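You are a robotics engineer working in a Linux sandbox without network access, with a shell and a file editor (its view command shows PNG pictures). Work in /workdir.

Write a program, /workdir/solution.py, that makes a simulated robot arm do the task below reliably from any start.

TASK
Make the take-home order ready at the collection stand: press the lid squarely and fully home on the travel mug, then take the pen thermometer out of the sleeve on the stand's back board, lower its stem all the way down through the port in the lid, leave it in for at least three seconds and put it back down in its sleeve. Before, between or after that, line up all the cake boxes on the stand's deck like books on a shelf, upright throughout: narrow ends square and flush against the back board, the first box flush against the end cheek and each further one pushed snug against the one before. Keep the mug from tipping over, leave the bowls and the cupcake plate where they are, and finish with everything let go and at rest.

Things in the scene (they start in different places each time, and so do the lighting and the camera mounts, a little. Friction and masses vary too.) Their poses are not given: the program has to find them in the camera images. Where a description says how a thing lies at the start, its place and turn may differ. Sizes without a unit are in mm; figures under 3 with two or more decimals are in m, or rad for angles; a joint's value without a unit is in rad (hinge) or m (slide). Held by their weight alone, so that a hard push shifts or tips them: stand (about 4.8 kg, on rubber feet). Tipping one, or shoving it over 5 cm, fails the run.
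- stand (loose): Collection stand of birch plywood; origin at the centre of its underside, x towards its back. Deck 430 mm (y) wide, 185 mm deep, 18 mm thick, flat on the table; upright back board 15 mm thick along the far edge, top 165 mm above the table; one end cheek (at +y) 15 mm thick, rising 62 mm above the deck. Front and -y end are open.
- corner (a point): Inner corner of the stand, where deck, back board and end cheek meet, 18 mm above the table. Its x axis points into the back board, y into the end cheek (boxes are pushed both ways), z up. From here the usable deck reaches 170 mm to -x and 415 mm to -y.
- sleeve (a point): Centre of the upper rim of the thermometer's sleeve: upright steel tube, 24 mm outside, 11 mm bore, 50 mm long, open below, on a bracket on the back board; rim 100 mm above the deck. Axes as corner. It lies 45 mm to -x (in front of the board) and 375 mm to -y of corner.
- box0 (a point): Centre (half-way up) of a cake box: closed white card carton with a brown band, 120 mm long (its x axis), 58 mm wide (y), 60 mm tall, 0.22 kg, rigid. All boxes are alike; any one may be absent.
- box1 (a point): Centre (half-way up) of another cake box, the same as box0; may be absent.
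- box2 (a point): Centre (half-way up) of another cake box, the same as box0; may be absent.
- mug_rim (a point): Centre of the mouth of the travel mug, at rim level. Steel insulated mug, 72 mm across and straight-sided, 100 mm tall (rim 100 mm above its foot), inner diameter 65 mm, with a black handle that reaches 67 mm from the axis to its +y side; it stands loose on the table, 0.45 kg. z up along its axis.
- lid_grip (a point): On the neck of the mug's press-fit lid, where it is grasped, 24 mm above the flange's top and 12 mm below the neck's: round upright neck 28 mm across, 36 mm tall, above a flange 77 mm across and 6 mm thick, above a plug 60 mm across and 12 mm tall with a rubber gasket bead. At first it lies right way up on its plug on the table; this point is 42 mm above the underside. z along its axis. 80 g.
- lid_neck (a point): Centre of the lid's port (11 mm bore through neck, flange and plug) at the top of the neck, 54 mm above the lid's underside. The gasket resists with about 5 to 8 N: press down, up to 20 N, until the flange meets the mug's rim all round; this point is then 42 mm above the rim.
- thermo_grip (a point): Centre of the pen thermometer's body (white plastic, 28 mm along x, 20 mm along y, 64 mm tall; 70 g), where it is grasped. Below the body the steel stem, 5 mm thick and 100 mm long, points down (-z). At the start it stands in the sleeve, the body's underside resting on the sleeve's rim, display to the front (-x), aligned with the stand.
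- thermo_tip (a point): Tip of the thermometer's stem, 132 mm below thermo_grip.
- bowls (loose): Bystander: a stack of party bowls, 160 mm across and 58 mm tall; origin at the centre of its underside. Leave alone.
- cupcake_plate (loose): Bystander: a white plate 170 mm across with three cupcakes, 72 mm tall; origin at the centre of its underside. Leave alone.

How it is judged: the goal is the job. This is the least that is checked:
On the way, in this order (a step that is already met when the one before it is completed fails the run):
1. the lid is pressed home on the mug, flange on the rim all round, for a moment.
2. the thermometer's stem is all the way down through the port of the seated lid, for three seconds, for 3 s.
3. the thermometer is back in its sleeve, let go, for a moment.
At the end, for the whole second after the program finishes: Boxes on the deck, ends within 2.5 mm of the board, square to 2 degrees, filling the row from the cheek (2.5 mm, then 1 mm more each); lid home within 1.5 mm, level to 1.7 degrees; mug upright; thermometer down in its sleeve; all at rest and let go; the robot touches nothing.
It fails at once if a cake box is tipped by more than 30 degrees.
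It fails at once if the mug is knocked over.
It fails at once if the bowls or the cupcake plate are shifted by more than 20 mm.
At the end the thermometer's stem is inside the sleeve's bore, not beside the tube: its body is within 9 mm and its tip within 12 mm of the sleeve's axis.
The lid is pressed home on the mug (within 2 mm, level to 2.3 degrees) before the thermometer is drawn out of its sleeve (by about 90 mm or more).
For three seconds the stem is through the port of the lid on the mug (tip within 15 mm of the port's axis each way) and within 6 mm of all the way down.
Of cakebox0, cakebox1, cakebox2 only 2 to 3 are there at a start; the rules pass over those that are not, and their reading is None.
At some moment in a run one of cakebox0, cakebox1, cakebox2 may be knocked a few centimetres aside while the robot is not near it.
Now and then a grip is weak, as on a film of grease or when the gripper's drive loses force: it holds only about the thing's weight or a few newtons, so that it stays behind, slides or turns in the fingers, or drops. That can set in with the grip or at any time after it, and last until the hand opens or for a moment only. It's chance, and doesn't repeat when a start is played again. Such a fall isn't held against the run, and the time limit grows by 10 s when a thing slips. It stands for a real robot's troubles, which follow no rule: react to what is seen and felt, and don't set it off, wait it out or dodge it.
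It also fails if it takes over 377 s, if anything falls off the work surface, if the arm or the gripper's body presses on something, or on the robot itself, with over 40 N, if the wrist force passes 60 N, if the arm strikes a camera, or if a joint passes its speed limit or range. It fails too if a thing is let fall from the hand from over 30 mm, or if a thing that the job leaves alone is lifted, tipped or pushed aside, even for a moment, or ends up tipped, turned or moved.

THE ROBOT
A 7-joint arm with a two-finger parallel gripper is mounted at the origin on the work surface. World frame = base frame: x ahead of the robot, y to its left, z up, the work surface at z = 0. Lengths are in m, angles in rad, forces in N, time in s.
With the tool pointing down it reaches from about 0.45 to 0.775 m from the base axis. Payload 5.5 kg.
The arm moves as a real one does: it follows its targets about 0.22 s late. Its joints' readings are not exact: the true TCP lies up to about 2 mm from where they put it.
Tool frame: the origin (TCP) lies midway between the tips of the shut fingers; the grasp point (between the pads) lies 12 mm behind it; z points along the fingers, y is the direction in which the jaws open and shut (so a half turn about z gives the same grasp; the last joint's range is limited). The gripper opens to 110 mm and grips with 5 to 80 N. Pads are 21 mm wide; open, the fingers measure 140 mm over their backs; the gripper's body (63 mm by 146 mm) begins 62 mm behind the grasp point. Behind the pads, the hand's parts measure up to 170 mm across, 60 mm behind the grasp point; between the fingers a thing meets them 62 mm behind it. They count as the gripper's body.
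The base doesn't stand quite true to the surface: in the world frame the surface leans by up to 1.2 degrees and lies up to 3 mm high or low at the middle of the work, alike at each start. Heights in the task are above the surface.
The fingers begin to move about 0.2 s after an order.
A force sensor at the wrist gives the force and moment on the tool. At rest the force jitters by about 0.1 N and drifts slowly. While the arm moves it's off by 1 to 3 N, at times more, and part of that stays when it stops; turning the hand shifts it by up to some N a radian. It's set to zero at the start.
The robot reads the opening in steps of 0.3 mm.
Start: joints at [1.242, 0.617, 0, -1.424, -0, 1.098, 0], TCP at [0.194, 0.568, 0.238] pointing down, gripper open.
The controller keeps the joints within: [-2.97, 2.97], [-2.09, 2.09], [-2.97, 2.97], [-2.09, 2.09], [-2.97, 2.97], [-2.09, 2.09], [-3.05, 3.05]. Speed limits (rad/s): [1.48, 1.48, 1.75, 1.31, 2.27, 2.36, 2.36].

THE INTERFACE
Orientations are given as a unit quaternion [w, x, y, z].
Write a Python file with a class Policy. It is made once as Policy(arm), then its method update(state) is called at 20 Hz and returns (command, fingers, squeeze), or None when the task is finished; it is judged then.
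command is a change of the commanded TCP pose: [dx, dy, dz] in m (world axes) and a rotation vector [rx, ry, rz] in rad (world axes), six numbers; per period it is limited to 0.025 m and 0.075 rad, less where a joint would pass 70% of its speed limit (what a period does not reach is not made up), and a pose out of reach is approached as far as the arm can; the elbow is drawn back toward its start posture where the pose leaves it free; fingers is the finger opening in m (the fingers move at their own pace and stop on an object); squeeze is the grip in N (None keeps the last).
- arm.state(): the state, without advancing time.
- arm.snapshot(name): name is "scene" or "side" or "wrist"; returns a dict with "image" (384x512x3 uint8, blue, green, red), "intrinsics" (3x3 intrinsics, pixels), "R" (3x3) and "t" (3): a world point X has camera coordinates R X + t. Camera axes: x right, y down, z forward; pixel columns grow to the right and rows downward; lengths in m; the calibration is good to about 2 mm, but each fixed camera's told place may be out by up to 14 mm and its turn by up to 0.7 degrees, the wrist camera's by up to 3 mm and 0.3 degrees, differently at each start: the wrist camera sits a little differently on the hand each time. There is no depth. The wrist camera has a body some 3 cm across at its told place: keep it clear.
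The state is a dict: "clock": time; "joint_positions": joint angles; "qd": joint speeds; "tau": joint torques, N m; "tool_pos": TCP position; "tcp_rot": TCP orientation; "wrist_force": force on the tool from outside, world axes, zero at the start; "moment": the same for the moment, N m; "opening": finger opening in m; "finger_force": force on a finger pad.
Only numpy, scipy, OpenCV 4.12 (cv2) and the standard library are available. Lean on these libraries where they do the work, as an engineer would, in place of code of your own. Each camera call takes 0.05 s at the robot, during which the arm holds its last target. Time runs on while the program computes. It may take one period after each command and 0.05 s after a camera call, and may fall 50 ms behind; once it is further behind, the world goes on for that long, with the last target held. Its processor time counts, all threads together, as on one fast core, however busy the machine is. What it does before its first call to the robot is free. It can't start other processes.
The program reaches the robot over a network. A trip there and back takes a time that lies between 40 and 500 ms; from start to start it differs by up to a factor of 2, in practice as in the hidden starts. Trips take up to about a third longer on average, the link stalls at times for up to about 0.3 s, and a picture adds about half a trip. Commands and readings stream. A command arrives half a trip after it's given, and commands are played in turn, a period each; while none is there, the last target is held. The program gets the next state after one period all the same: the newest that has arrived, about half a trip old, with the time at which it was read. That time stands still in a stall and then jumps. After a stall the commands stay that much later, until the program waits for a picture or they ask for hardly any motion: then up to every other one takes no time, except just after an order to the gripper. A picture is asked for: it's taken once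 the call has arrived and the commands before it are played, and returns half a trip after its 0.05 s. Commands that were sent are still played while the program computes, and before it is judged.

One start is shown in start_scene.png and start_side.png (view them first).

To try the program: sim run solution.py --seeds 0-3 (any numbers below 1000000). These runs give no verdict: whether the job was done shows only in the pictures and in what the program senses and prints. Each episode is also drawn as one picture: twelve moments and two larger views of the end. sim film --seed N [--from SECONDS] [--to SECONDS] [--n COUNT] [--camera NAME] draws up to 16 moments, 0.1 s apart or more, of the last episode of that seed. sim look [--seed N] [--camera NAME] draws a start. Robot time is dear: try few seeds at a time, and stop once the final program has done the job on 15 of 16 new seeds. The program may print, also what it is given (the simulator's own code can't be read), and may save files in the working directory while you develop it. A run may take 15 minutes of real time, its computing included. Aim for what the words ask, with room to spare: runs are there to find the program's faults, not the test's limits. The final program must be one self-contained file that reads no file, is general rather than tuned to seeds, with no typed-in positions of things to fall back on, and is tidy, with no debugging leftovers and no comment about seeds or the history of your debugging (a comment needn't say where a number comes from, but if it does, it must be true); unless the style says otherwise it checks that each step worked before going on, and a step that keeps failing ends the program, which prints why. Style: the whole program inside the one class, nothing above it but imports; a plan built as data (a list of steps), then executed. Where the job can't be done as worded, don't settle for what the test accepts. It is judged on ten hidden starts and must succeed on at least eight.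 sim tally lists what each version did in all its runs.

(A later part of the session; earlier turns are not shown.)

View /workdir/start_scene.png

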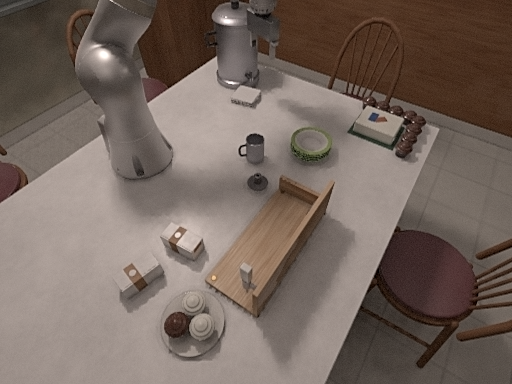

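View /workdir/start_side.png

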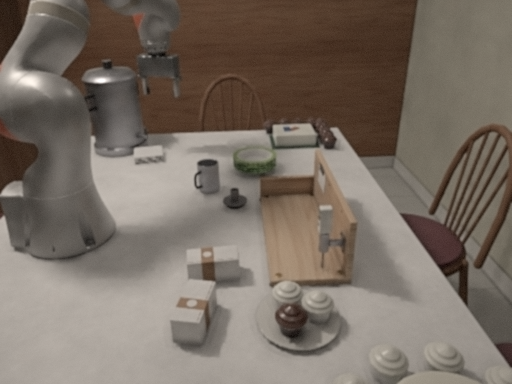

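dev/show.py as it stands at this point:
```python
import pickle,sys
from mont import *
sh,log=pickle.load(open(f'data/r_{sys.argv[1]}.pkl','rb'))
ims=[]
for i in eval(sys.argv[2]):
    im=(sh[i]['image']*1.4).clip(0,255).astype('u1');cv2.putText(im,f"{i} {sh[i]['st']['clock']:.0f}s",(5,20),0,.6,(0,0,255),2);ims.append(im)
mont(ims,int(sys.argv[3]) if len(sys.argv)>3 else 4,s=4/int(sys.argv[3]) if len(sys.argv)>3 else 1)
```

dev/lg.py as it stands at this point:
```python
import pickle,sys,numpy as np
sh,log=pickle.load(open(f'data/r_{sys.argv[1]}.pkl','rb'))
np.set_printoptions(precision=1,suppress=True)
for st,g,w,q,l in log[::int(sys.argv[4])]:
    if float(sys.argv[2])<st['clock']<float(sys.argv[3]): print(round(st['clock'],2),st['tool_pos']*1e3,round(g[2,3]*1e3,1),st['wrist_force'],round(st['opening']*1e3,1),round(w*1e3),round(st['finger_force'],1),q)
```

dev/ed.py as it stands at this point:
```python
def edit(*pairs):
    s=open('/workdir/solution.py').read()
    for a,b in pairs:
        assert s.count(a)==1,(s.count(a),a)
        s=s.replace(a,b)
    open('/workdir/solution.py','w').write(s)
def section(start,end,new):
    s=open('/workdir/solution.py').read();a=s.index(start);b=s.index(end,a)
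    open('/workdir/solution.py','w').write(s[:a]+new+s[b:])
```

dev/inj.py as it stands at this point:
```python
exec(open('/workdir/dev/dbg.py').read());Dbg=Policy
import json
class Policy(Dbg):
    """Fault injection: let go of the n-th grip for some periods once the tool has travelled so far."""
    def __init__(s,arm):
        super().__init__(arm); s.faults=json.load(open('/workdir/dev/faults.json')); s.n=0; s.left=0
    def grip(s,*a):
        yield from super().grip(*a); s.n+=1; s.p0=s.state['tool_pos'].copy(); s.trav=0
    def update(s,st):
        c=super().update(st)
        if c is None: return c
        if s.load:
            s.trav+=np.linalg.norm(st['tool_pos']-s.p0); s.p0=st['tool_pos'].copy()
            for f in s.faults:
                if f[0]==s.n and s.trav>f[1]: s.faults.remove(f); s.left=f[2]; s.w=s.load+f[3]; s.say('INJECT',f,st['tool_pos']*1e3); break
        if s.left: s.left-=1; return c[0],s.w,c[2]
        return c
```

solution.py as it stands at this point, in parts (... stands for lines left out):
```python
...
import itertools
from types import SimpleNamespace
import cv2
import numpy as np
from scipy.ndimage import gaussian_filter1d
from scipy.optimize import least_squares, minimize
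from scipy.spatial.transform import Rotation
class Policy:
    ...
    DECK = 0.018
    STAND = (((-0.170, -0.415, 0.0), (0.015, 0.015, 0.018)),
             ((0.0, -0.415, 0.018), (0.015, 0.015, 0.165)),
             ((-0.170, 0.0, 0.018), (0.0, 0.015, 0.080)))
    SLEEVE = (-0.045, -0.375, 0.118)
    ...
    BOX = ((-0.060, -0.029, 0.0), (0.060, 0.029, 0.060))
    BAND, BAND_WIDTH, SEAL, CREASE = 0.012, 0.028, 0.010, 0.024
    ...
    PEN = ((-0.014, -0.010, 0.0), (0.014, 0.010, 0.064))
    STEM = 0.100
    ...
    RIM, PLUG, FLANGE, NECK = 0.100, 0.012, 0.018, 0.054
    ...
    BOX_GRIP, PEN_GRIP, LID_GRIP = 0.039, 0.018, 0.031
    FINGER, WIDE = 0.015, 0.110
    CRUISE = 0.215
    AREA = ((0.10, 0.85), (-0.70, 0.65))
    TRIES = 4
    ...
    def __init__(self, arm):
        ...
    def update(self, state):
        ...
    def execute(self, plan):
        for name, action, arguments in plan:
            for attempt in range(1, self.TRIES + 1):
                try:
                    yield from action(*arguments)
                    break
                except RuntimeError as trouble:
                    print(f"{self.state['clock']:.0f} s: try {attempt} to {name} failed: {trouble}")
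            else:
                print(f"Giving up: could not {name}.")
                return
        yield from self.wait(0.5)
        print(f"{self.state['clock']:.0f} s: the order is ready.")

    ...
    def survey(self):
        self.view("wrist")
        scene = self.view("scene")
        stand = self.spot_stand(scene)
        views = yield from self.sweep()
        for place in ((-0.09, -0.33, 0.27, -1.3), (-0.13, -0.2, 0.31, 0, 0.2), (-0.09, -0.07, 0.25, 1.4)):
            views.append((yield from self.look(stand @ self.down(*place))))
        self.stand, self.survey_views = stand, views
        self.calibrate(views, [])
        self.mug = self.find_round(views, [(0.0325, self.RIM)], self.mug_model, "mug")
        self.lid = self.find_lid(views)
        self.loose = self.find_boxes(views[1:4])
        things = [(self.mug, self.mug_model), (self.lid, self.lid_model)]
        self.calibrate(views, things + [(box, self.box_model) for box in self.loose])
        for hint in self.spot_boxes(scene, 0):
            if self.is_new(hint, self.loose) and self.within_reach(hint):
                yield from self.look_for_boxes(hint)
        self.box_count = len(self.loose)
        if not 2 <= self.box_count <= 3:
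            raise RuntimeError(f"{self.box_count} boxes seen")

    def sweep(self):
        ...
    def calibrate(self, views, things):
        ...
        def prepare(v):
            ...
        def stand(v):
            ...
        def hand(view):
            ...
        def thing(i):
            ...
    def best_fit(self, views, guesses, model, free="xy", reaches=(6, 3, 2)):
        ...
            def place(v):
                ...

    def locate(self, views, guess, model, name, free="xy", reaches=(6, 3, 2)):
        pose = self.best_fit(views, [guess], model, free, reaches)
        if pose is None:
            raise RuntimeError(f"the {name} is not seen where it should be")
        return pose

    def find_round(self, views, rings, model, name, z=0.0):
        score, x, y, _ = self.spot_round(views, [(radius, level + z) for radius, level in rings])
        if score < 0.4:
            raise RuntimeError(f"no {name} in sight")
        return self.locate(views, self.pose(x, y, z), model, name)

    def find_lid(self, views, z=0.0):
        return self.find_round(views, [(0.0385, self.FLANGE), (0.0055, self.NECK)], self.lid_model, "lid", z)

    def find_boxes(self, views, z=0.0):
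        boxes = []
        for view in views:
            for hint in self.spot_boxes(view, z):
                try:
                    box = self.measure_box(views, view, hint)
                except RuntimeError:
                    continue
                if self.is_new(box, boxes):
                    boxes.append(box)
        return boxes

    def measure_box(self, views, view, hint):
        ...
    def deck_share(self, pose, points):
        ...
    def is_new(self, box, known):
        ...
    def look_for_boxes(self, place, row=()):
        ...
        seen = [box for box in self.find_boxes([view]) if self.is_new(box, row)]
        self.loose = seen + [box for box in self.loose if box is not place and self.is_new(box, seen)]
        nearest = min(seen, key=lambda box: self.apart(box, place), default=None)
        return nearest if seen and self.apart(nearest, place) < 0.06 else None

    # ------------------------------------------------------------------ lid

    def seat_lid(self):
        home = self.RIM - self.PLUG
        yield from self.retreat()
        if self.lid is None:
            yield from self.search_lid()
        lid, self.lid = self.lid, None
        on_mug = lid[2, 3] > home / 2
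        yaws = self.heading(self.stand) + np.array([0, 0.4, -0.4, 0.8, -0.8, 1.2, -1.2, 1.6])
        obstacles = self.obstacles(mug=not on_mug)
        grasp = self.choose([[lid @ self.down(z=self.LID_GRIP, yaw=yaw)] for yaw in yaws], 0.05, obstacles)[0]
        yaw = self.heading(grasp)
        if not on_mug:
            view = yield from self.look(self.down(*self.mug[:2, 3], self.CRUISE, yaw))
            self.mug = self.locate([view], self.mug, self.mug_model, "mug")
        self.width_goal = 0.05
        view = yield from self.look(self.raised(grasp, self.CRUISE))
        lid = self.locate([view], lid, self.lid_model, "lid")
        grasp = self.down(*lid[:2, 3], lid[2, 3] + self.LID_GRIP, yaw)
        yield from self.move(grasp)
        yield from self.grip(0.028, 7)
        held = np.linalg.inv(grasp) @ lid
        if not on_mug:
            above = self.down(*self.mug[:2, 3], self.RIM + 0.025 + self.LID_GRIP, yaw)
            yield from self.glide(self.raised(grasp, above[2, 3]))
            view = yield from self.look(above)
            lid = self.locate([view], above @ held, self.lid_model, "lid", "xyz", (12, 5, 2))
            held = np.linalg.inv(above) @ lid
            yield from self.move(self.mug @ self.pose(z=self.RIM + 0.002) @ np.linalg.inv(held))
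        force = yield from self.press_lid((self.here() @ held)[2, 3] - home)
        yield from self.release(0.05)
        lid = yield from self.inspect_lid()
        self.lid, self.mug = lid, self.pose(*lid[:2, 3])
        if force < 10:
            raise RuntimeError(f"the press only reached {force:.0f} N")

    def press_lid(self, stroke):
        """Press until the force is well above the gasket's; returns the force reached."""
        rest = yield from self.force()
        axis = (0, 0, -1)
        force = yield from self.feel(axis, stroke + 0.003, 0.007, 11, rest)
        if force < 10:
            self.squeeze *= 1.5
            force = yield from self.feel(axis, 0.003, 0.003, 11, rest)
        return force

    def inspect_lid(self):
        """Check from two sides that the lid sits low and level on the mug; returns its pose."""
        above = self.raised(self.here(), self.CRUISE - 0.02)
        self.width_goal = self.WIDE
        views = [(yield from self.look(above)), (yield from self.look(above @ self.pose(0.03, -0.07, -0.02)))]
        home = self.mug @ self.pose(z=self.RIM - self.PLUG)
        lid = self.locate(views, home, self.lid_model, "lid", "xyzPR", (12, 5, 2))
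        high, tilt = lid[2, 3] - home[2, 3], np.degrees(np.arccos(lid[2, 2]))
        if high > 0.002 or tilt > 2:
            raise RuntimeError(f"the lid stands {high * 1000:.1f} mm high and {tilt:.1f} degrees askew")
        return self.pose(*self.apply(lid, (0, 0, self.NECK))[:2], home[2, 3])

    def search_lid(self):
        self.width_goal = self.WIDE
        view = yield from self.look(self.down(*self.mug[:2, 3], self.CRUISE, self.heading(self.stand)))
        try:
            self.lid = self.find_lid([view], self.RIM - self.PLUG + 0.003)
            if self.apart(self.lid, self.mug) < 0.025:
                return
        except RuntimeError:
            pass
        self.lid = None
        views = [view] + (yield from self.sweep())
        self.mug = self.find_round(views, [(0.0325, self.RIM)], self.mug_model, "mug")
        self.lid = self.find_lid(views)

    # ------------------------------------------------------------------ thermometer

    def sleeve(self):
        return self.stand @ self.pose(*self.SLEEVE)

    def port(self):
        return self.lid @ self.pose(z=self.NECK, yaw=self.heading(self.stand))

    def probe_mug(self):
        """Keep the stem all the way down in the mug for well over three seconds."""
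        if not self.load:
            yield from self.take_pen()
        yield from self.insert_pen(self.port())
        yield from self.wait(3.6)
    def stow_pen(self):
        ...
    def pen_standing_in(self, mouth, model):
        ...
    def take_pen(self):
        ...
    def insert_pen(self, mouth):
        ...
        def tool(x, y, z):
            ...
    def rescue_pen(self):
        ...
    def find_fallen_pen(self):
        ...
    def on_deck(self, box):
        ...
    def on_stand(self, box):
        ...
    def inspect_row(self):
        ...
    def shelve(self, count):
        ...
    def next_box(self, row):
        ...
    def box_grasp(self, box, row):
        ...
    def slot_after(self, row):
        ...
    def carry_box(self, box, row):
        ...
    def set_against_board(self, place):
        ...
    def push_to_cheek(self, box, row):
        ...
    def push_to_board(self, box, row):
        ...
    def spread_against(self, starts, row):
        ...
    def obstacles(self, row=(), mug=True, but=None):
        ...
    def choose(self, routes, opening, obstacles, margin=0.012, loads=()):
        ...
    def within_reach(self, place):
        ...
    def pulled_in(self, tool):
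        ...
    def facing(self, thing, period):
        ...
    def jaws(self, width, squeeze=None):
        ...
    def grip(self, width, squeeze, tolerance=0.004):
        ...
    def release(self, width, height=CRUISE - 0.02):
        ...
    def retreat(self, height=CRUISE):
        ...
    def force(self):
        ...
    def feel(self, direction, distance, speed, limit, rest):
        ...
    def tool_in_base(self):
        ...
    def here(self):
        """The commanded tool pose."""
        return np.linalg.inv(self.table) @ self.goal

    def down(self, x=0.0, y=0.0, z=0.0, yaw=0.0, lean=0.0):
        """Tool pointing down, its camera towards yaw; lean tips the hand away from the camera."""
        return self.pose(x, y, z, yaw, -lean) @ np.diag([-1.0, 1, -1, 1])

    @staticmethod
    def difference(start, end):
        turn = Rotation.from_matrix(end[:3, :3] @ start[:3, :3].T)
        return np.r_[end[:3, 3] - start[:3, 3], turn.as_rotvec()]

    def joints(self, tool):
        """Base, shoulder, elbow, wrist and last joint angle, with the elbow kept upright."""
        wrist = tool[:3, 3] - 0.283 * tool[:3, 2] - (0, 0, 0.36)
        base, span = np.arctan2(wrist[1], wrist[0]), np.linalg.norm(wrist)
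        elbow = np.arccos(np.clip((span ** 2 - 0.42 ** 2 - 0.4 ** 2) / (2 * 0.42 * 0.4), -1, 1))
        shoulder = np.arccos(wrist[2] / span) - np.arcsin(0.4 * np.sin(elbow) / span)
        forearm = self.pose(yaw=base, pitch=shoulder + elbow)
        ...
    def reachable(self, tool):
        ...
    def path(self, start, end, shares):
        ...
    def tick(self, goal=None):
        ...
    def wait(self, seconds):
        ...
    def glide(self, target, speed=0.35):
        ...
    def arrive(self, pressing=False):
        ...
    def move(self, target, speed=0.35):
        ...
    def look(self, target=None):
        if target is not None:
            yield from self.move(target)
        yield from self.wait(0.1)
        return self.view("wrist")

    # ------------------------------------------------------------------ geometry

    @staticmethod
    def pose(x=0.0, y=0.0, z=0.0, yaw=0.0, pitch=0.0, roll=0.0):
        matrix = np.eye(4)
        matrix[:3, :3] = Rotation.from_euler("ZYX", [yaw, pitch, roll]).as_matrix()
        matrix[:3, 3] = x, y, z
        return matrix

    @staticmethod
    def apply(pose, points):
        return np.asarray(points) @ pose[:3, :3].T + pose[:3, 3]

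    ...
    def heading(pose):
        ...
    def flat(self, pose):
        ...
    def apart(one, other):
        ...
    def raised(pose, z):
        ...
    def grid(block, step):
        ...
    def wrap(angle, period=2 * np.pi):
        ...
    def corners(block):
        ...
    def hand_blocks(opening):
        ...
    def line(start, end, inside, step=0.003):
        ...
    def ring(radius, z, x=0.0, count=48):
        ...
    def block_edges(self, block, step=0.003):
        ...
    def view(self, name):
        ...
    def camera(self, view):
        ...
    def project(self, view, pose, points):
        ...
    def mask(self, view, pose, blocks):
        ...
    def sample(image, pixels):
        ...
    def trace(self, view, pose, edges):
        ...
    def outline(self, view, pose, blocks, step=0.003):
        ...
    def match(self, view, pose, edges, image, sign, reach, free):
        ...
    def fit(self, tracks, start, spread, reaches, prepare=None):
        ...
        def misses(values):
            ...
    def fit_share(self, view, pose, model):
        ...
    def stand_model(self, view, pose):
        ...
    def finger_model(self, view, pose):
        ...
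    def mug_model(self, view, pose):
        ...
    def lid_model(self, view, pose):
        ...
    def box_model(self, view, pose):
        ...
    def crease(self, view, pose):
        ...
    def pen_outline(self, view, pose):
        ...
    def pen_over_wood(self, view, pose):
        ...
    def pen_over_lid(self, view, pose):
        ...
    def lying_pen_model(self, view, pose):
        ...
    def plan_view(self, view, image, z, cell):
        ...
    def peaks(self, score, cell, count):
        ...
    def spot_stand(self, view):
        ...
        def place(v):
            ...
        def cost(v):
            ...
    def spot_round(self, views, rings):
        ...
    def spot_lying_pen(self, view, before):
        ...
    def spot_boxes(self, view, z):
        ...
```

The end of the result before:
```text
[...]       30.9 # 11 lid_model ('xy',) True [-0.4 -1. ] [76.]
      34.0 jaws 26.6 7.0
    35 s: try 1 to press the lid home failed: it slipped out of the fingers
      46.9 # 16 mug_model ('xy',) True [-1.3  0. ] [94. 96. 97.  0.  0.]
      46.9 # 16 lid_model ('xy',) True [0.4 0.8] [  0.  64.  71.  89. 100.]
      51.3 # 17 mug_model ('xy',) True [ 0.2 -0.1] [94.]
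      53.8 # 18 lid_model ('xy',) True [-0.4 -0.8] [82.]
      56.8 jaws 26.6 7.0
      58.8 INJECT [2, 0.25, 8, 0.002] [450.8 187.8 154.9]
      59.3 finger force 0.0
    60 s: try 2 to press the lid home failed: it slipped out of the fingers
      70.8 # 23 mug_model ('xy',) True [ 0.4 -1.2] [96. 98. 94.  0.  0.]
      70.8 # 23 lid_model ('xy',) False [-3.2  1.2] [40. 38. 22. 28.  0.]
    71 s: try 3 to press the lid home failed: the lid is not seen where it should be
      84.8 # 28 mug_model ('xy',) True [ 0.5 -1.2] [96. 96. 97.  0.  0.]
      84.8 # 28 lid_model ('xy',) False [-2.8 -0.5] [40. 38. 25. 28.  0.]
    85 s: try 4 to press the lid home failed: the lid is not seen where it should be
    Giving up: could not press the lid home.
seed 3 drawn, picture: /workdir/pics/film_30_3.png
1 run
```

```bash
cd /workdir/dev; python3 show.py 6a3a428 "[11,12,18,19,20,21,22,23]"; python3 lg.py 6a3a428 33.5 35.5 2
```

View /workdir/m.png

```text
33.56 [456.   48.4  32.3] 32.3 [ 0.2 -1.1  0.5] 27.5 3 7.0 7
33.66 [456.   48.5  32.3] 32.3 [ 0.3 -1.   0.2] 27.5 3 7.0 7
33.76 [456.   48.5  32.3] 32.3 [ 0.3 -1.2  0.2] 26.6 3 7.0 7
33.86 [456.   48.5  32.3] 32.3 [ 0.3 -1.1  0.2] 26.6 3 7.0 7
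33.95 [456.   48.4  32.3] 32.3 [ 0.3 -1.2  0.1] 26.6 3 7.0 7
34.05 [456.   48.5  32.3] 36.1 [ 0.3 -1.1  0.2] 26.6 3 7.0 7
34.16 [456.   48.5  32.3] 46.6 [ 0.3 -1.1  0.1] 26.6 3 7.0 7
34.26 [456.   48.5  32.3] 61.8 [ 0.4 -1.1 -0.1] 26.6 3 7.0 7
34.35 [456.   48.5  32.8] 80.1 [ 0.4 -1.2 -1.2] 26.6 3 7.0 7
34.46 [455.9  48.5  36.9] 99.7 [ 0.1 -1.2 -1.8] 26.6 3 7.0 7
34.56 [455.9  48.7  45.5] 118.9 [ 0.4 -1.2 -2. ] 26.6 3 7.0 7
34.66 [456.1  48.9  58.6] 128.7 [ 0.6 -1.4 -1. ] 15.7 3 0.0 7
34.76 [456.2  49.2  75. ] 135.9 [-0.2 -1.3 -1. ] 4.4 3 0.0 7
34.86 [456.3  49.6  93.2] 148.3 [ 0.5 -0.8 -0. ] 3.3 3 0.0 7
34.96 [456.4  49.9 110.7] 163.7 [ 0.5 -0.8  2.1] 3.0 3 0.0 7
35.06 [456.3  50.1 122.7] 180.3 [-0.2 -0.7  0.1] 3.0 3 0.0 7
35.16 [456.   50.2 133. ] 195.7 [-0.2 -1.5 -0.6] 3.0 3 0.0 7
35.25 [456.   50.4 143.9] 208.1 [ 0.2 -0.9 -1.4] 3.0 3 0.0 7
35.36 [456.   50.7 159.2] 215.3 [ 1.  -1.2 -0.3] 3.0 3 0.0 7
35.45 [456.1  50.9 173.2] 216.2 [-0.1 -1.  -0.6] 3.0 9 0.0 7
```

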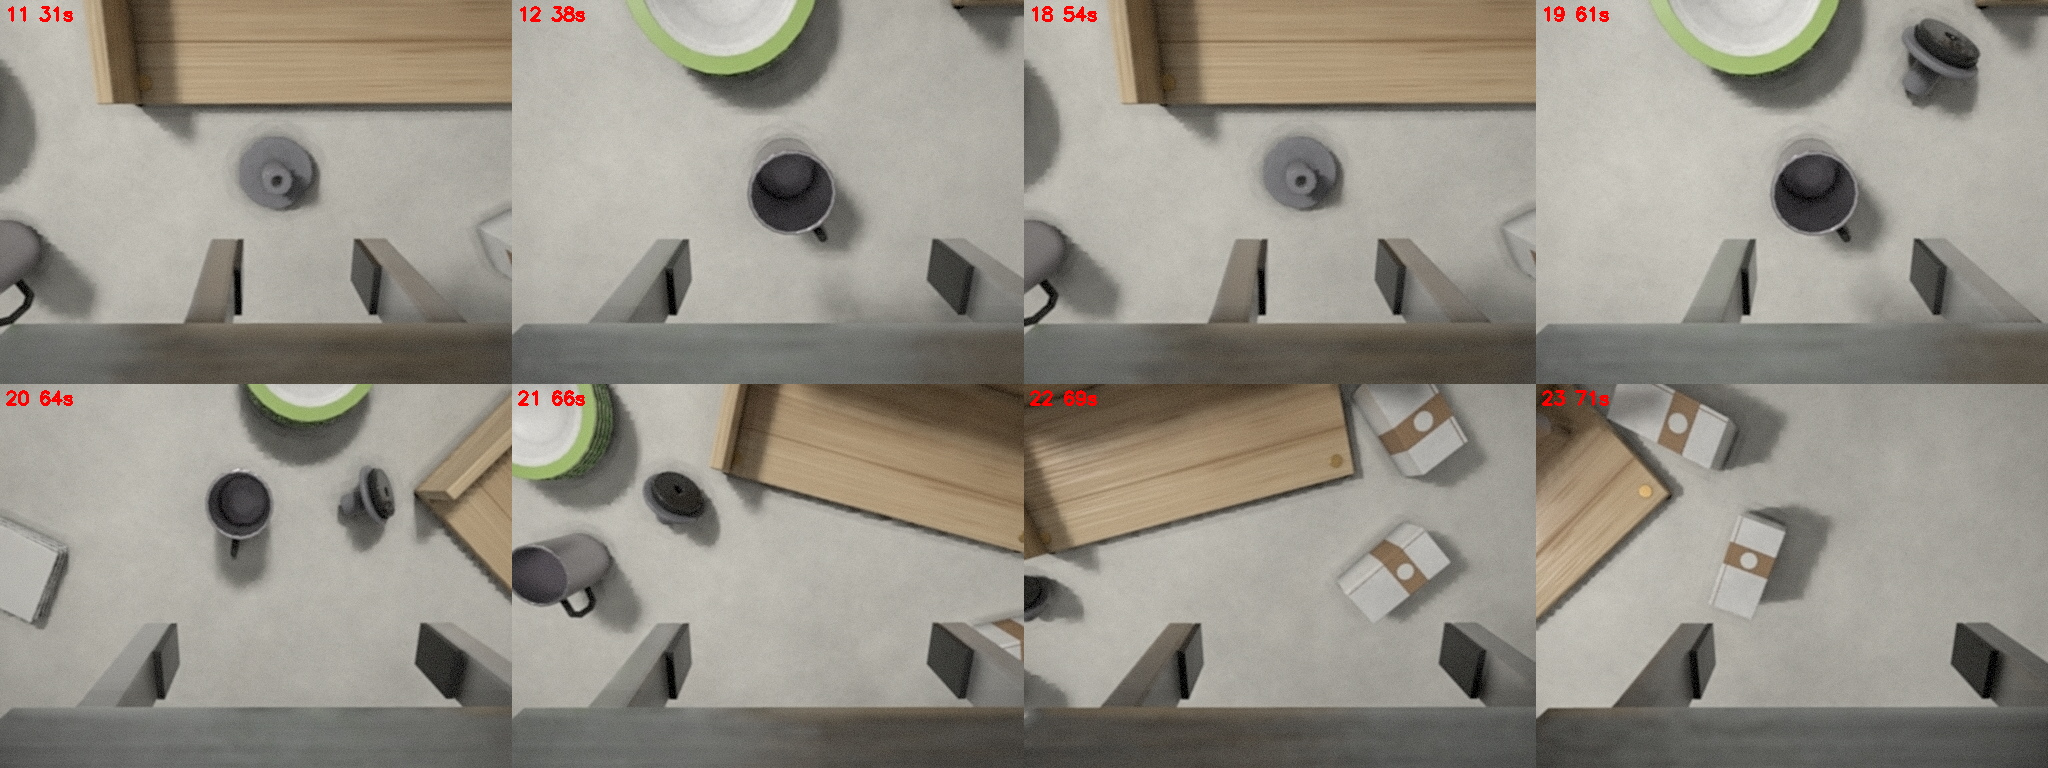

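```bash
cd /workdir/dev; python3 - <<'E'
from ed import *
section('    def seat_lid(self)','    # ------------------------------------------------------------------ thermometer','''    def seat_lid(self):
        """Bring the lid into the mug's mouth unless it already lies there, then press it home."""
        home = self.RIM - self.PLUG
        yield from self.retreat()
        if self.lid is None:
            yield from self.search_lid()
        lid, self.lid = self.lid, None
        on_table = lid[2, 3] < home / 2
        in_mouth = not on_table and lid[2, 3] < self.RIM - 0.003 and self.tilt(lid) < 0.07
        turns = self.heading(self.stand) - self.heading(lid) + 0.4 * np.array([0, 1, -1, 2, -2, 3, -3, 4])
        grasp = self.choose([[lid @ self.down(z=self.LID_GRIP, yaw=turn)] for turn in turns],
                            0.05, self.obstacles(mug=on_table))[0]
        held, yaw = np.linalg.inv(self.down(z=self.LID_GRIP)), self.heading(grasp)
        if on_table:
            view = yield from self.look(self.down(*self.mug[:2, 3], self.CRUISE, yaw))
            self.mug = self.locate([view], self.mug, self.mug_model, "mug")
        self.width_goal = 0.05
        view = yield from self.look(self.raised(grasp, self.CRUISE))
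        grasp = self.locate([view], grasp @ held, self.lid_model, "lid") @ np.linalg.inv(held)
        yield from self.move(grasp)
        yield from self.grip(0.028, 7)
        if not in_mouth:
            mouth = self.pose(*self.mug[:2, 3], self.RIM, yaw)
            above = mouth @ self.down(z=0.026 + self.LID_GRIP)
            yield from self.glide(self.raised(grasp, above[2, 3]))
            view = yield from self.look(above)
            guesses = [above @ held @ self.pose(z=-slide) for slide in (0, 0.006, 0.012, 0.018)]
            lid = self.best_fit([view], guesses, self.lid_model, "xz", (10, 5, 2))
            if lid is not None and np.linalg.norm(self.difference(lid, guesses[0])) > 0.002:
                held = np.linalg.inv(above) @ lid
            yield from self.move(mouth @ self.pose(z=0.002) @ np.linalg.inv(held))
        force = yield from self.press_lid((self.here() @ held)[2, 3] - home)
        yield from self.release(0.05)
        if force < 10:
            raise RuntimeError(f"the press only reached {force:.0f} N")
        lid = yield from self.lid_on_mug()
        high, tilt = lid[2, 3] - home, self.tilt(lid)
        if high > 0.003 or tilt > 0.035:
            raise RuntimeError(f"the lid stands {high * 1000:.1f} mm high and {np.degrees(tilt):.1f} degrees askew")
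        self.mug = self.pose(*self.apply(lid, (0, 0, self.NECK))[:2])
        self.lid = self.raised(self.mug, home)

    def press_lid(self, stroke):
        """Press until the force is well above the gasket's; returns the force reached."""
        rest = yield from self.force()
        force = yield from self.feel((0, 0, -1), stroke + 0.005, 0.006, 11, rest)
        if force < 10:
            self.squeeze *= 1.25
            force = yield from self.feel((0, 0, -1), 0.002, 0.003, 11, rest)
        return force

    def lid_on_mug(self):
        """The pose of the lid on the mug, seen from two sides."""
        above = self.down(*self.mug[:2, 3], self.CRUISE - 0.02, self.heading(self.stand))
        self.width_goal = self.WIDE
        views = []
        for pose in (above, above @ self.pose(0.03, -0.07, -0.02)):
            views.append((yield from self.look(self.pulled_in(pose))))
        guesses = [self.mug @ self.pose(z=self.RIM - self.PLUG + rise, pitch=0.2 * i, roll=0.2 * j)
                   for rise in (0, 0.01) for i, j in ((0, 0), (1, 0), (-1, 0), (0, 1), (0, -1))]
        lid = self.best_fit(views, guesses, self.lid_model, "xyzPR", (14, 6, 3, 2))
        if lid is None:
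            raise RuntimeError("the lid is not on the mug")
        return lid

    def search_lid(self):
        """Find the lid again after a slip: on the mug if its mouth is covered, else on the table."""
        self.width_goal = self.WIDE
        view = yield from self.look(self.down(*self.mug[:2, 3], self.CRUISE, self.heading(self.stand)))
        if self.fit_share(view, self.mug, self.mug_model) < 0.75:
            try:
                self.lid = yield from self.lid_on_mug()
                return
            except RuntimeError:
                pass
        views = [view] + (yield from self.sweep())
        self.mug = self.find_mug(views)
        self.lid = self.find_lid(views)

''')
section('    def find_round(self','    def find_boxes(self','''    def find_round(self, views, rings, model, name):
        score, x, y, _ = self.spot_round(views, rings)
        if score < 0.4:
            raise RuntimeError(f"no {name} in sight")
        return self.locate(views, self.pose(x, y), model, name)

    def find_mug(self, views):
        return self.find_round(views, [(0.0325, self.RIM)], self.mug_model, "mug")

    def find_lid(self, views):
        return self.find_round(views, [(0.0385, self.FLANGE), (0.0055, self.NECK)], self.lid_model, "upright lid")

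''')
edit(('''self.find_round(views, [(0.0325, self.RIM)], self.mug_model, "mug")
        self.lid = self.find_lid(views)
        self.loose''','''self.find_mug(views)
        self.lid = self.find_lid(views)
        self.loose'''),
('''    @staticmethod
    def apart(''','''    @staticmethod
    def tilt(pose):
        return np.arccos(min(pose[2, 2], 1))

    @staticmethod
    def apart('''),
('''                    print(f"{self.state['clock']:.0f} s: try {attempt} to {name} failed: {trouble}")
''','''                    print(f"{self.state['clock']:.0f} s: try {attempt} to {name} failed: {trouble}")
                    if self.load and action not in (self.probe_mug, self.stow_pen):
                        print("Giving up: the hand is not free to start again.")
                        return
'''))
s=open('inj.py').read()
s=s.replace("s.n+=1;","s.n=a[0];").replace("f[0]==s.n","abs(f[0]-s.n)<1e-4")
open('inj.py','w').write(s)
E
echo '[[0.020,0.3,8,0.002]]' > faults.json; cd ..; sim run dev/inj.py --seeds 3,4 2>&1 | cut -c1-170
```

```text
seed 3: ran (98.23 s, 3.49 s of it while the program computed)
  peaks (forces smoothed over 0.04 s; joint_speed as a share of its limit): {'wrist_N': 14.67, 'joint_speed': 0.48}
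  printed:
      17.8 # 8 mug_model ('xy',) True [ 0.1 -1.9] [94. 84.  0.  0.  0.  0.  0.]
      17.8 # 8 lid_model ('xy',) True [0.5 0.9] [ 72.  85.  88.  65.   0.  55. 100.]
      17.8 key 6a3a429 table [  1.8 -17.1 999.9   1.3] trim [ 0.8  1.7 -1.8 -3.7 -1.2 -3.7 -0.9] things 3
      28.3 # 10 mug_model ('xy',) True [ 0.6 -0. ] [96.]
      30.9 # 11 lid_model ('xy',) True [-0.4 -1. ] [75.]
      33.8 jaws 27.5 7.0
      37.1 # 12 lid_model ('xz',) True [ 1.3 -1.2] [87.]
      41.9 feel 19.0 went 14.7 F 14.9 [-0.8 -0.5 14.9]
      45.9 # 14 lid_model ('xyzPR',) True [ 0.5 -0.3  0.8  3.  -3.3] [96. 96.]
      49.6 # 15 pen_over_wood ('xyY',) True [-2.7 -4.9  7.7] [31.]
      52.9 jaws 19.8 7.0
      55.2 INJECT [0.02, 0.3, 8, 0.002] [633.9 -39.3 293.6]
      55.6 finger force 0.0
    56 s: try 1 to put the thermometer through the lid failed: it slipped out of the fingers
      59.2 # 16 pen_over_wood ('xyY',) False [-4.6 -0.5 13.5] [10.]
      63.5 # 17 pen_over_lid ('xyY',) True [-3.6  3.6 -3.9] [18.]
    69 s: try 2 to put the thermometer through the lid failed: poor grip: 1 mm, 0.0 N
      72.8 # 18 pen_over_wood ('xyY',) False [-4.5  1.7 23.9] [30.]
      77.2 # 19 pen_over_lid ('xyY',) True [ -3.3   3.9 -35.7] [23.]
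    82 s: try 3 to put the thermometer through the lid failed: poor grip: 1 mm, 0.0 N
      86.6 # 20 pen_over_wood ('xyY',) False [-4.6  1.7 32.9] [33.]
      91.1 # 21 pen_over_lid ('xyY',) True [-3.6 -2.5  9.5] [21.]
    97 s: try 4 to put the thermometer through the lid failed: poor grip: 1 mm, 0.0 N
    Giving up: could not put the thermometer through the lid.
seed 4: ran (130.81 s, 4.38 s of it while the program computed)
  peaks (forces smoothed over 0.04 s; joint_speed as a share of its limit): {'wrist_N': 16.06, 'joint_speed': 0.49}
  printed:
      17.0 # 8 mug_model ('xy',) True [ 0.2 -0. ] [ 90. 100.   0.   0.   0.   0.   0.]
      17.0 # 8 lid_model ('xy',) True [-0.3 -0.6] [67. 79. 58.  0.  0.  0. 74.]
      17.0 key 78f6b29 table [ -1.  -12.4 999.9   2.2] trim [ 0.3  0.4  2.1 -5.5  1.4 -3.6  2.5] things 4
      23.3 # 9 mug_model ('xy',) True [0.8 0.8] [60.]
      25.3 # 10 lid_model ('xy',) True [ 1.2 -0.1] [88.]
      29.8 jaws 26.6 2.6
    31 s: try 1 to press the lid home failed: poor grip: 27 mm, 2.6 N
      42.7 # 15 mug_model ('xy',) True [ 1.  -2.2] [60. 60. 83.  0.  0.]
      42.7 # 15 lid_model ('xy',) True [ 1.  -0.9] [76. 76. 83. 82.  0.]
      46.7 # 16 mug_model ('xy',) True [0.  0.3] [62.]
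      48.6 # 17 lid_model ('xy',) True [ 0.1 -0.1] [81.]
      51.4 jaws 26.6 7.0
    52 s: try 2 to press the lid home failed: it slipped out of the fingers
      63.4 # 22 mug_model ('xy',) True [ 1.  -2.2] [58. 58. 83.  0.  0.]
      63.4 # 22 lid_model ('xy',) True [ 0.8 -1.3] [74. 75. 75. 76.  0.]
      67.4 # 23 mug_model ('xy',) True [0.  0.7] [62.]
      69.3 # 24 lid_model ('xy',) True [ 0.2 -0.1] [82.]
      72.1 jaws 26.6 7.0
      75.0 # 25 lid_model ('xz',) False [ 2.  12.6] [37.]
      80.2 feel 19.0 went 17.7 F 16.1 [-0.8 -0.6 16.1]
      83.8 # 27 lid_model ('xyzPR',) True [ 0.9 -0.4 -1.  -9.8 -6.2] [97. 96.]
      87.3 # 28 pen_over_wood ('xyY',) True [ -2.9  -3.3 -30.4] [32.]
      90.4 jaws 20.1 6.9
      92.6 INJECT [0.02, 0.3, 8, 0.002] [610.9 -46.9 292.9]
      92.9 finger force 0.0
    93 s: try 1 to put the thermometer through the lid failed: it slipped out of the fingers
      96.3 # 29 pen_over_wood ('xyY',) False [-5.7  0.1 42.2] [13.]
     100.3 # 30 pen_over_lid ('xyY',) True [ -1.9   2.6 136. ] [17.]
    105 s: try 2 to put the thermometer through the lid failed: poor grip: 1 mm, 0.0 N
     108.5 # 31 pen_over_wood ('xyY',) False [-5.5  0.2 37.6] [8.]
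     112.5 # 32 pen_over_lid ('xyY',) True [-1.5  3.9 10.3] [14.]
    117 s: try 3 to put the thermometer through the lid failed: poor grip: 1 mm, 0.0 N
     120.7 # 33 pen_over_wood ('xyY',) False [-6.   2.3 85.8] [32.]
     124.6 # 34 pen_over_lid ('xyY',) True [ -1.7   2.9 110.7] [20.]
    129 s: try 4 to put the thermometer through the lid failed: poor grip: 1 mm, 0.0 N
    Giving up: could not put the thermometer through the lid.
seed 3 drawn, picture: /workdir/pics/film_32_3.png
seed 4 drawn, picture: /workdir/pics/film_32_4.png
2 run
```

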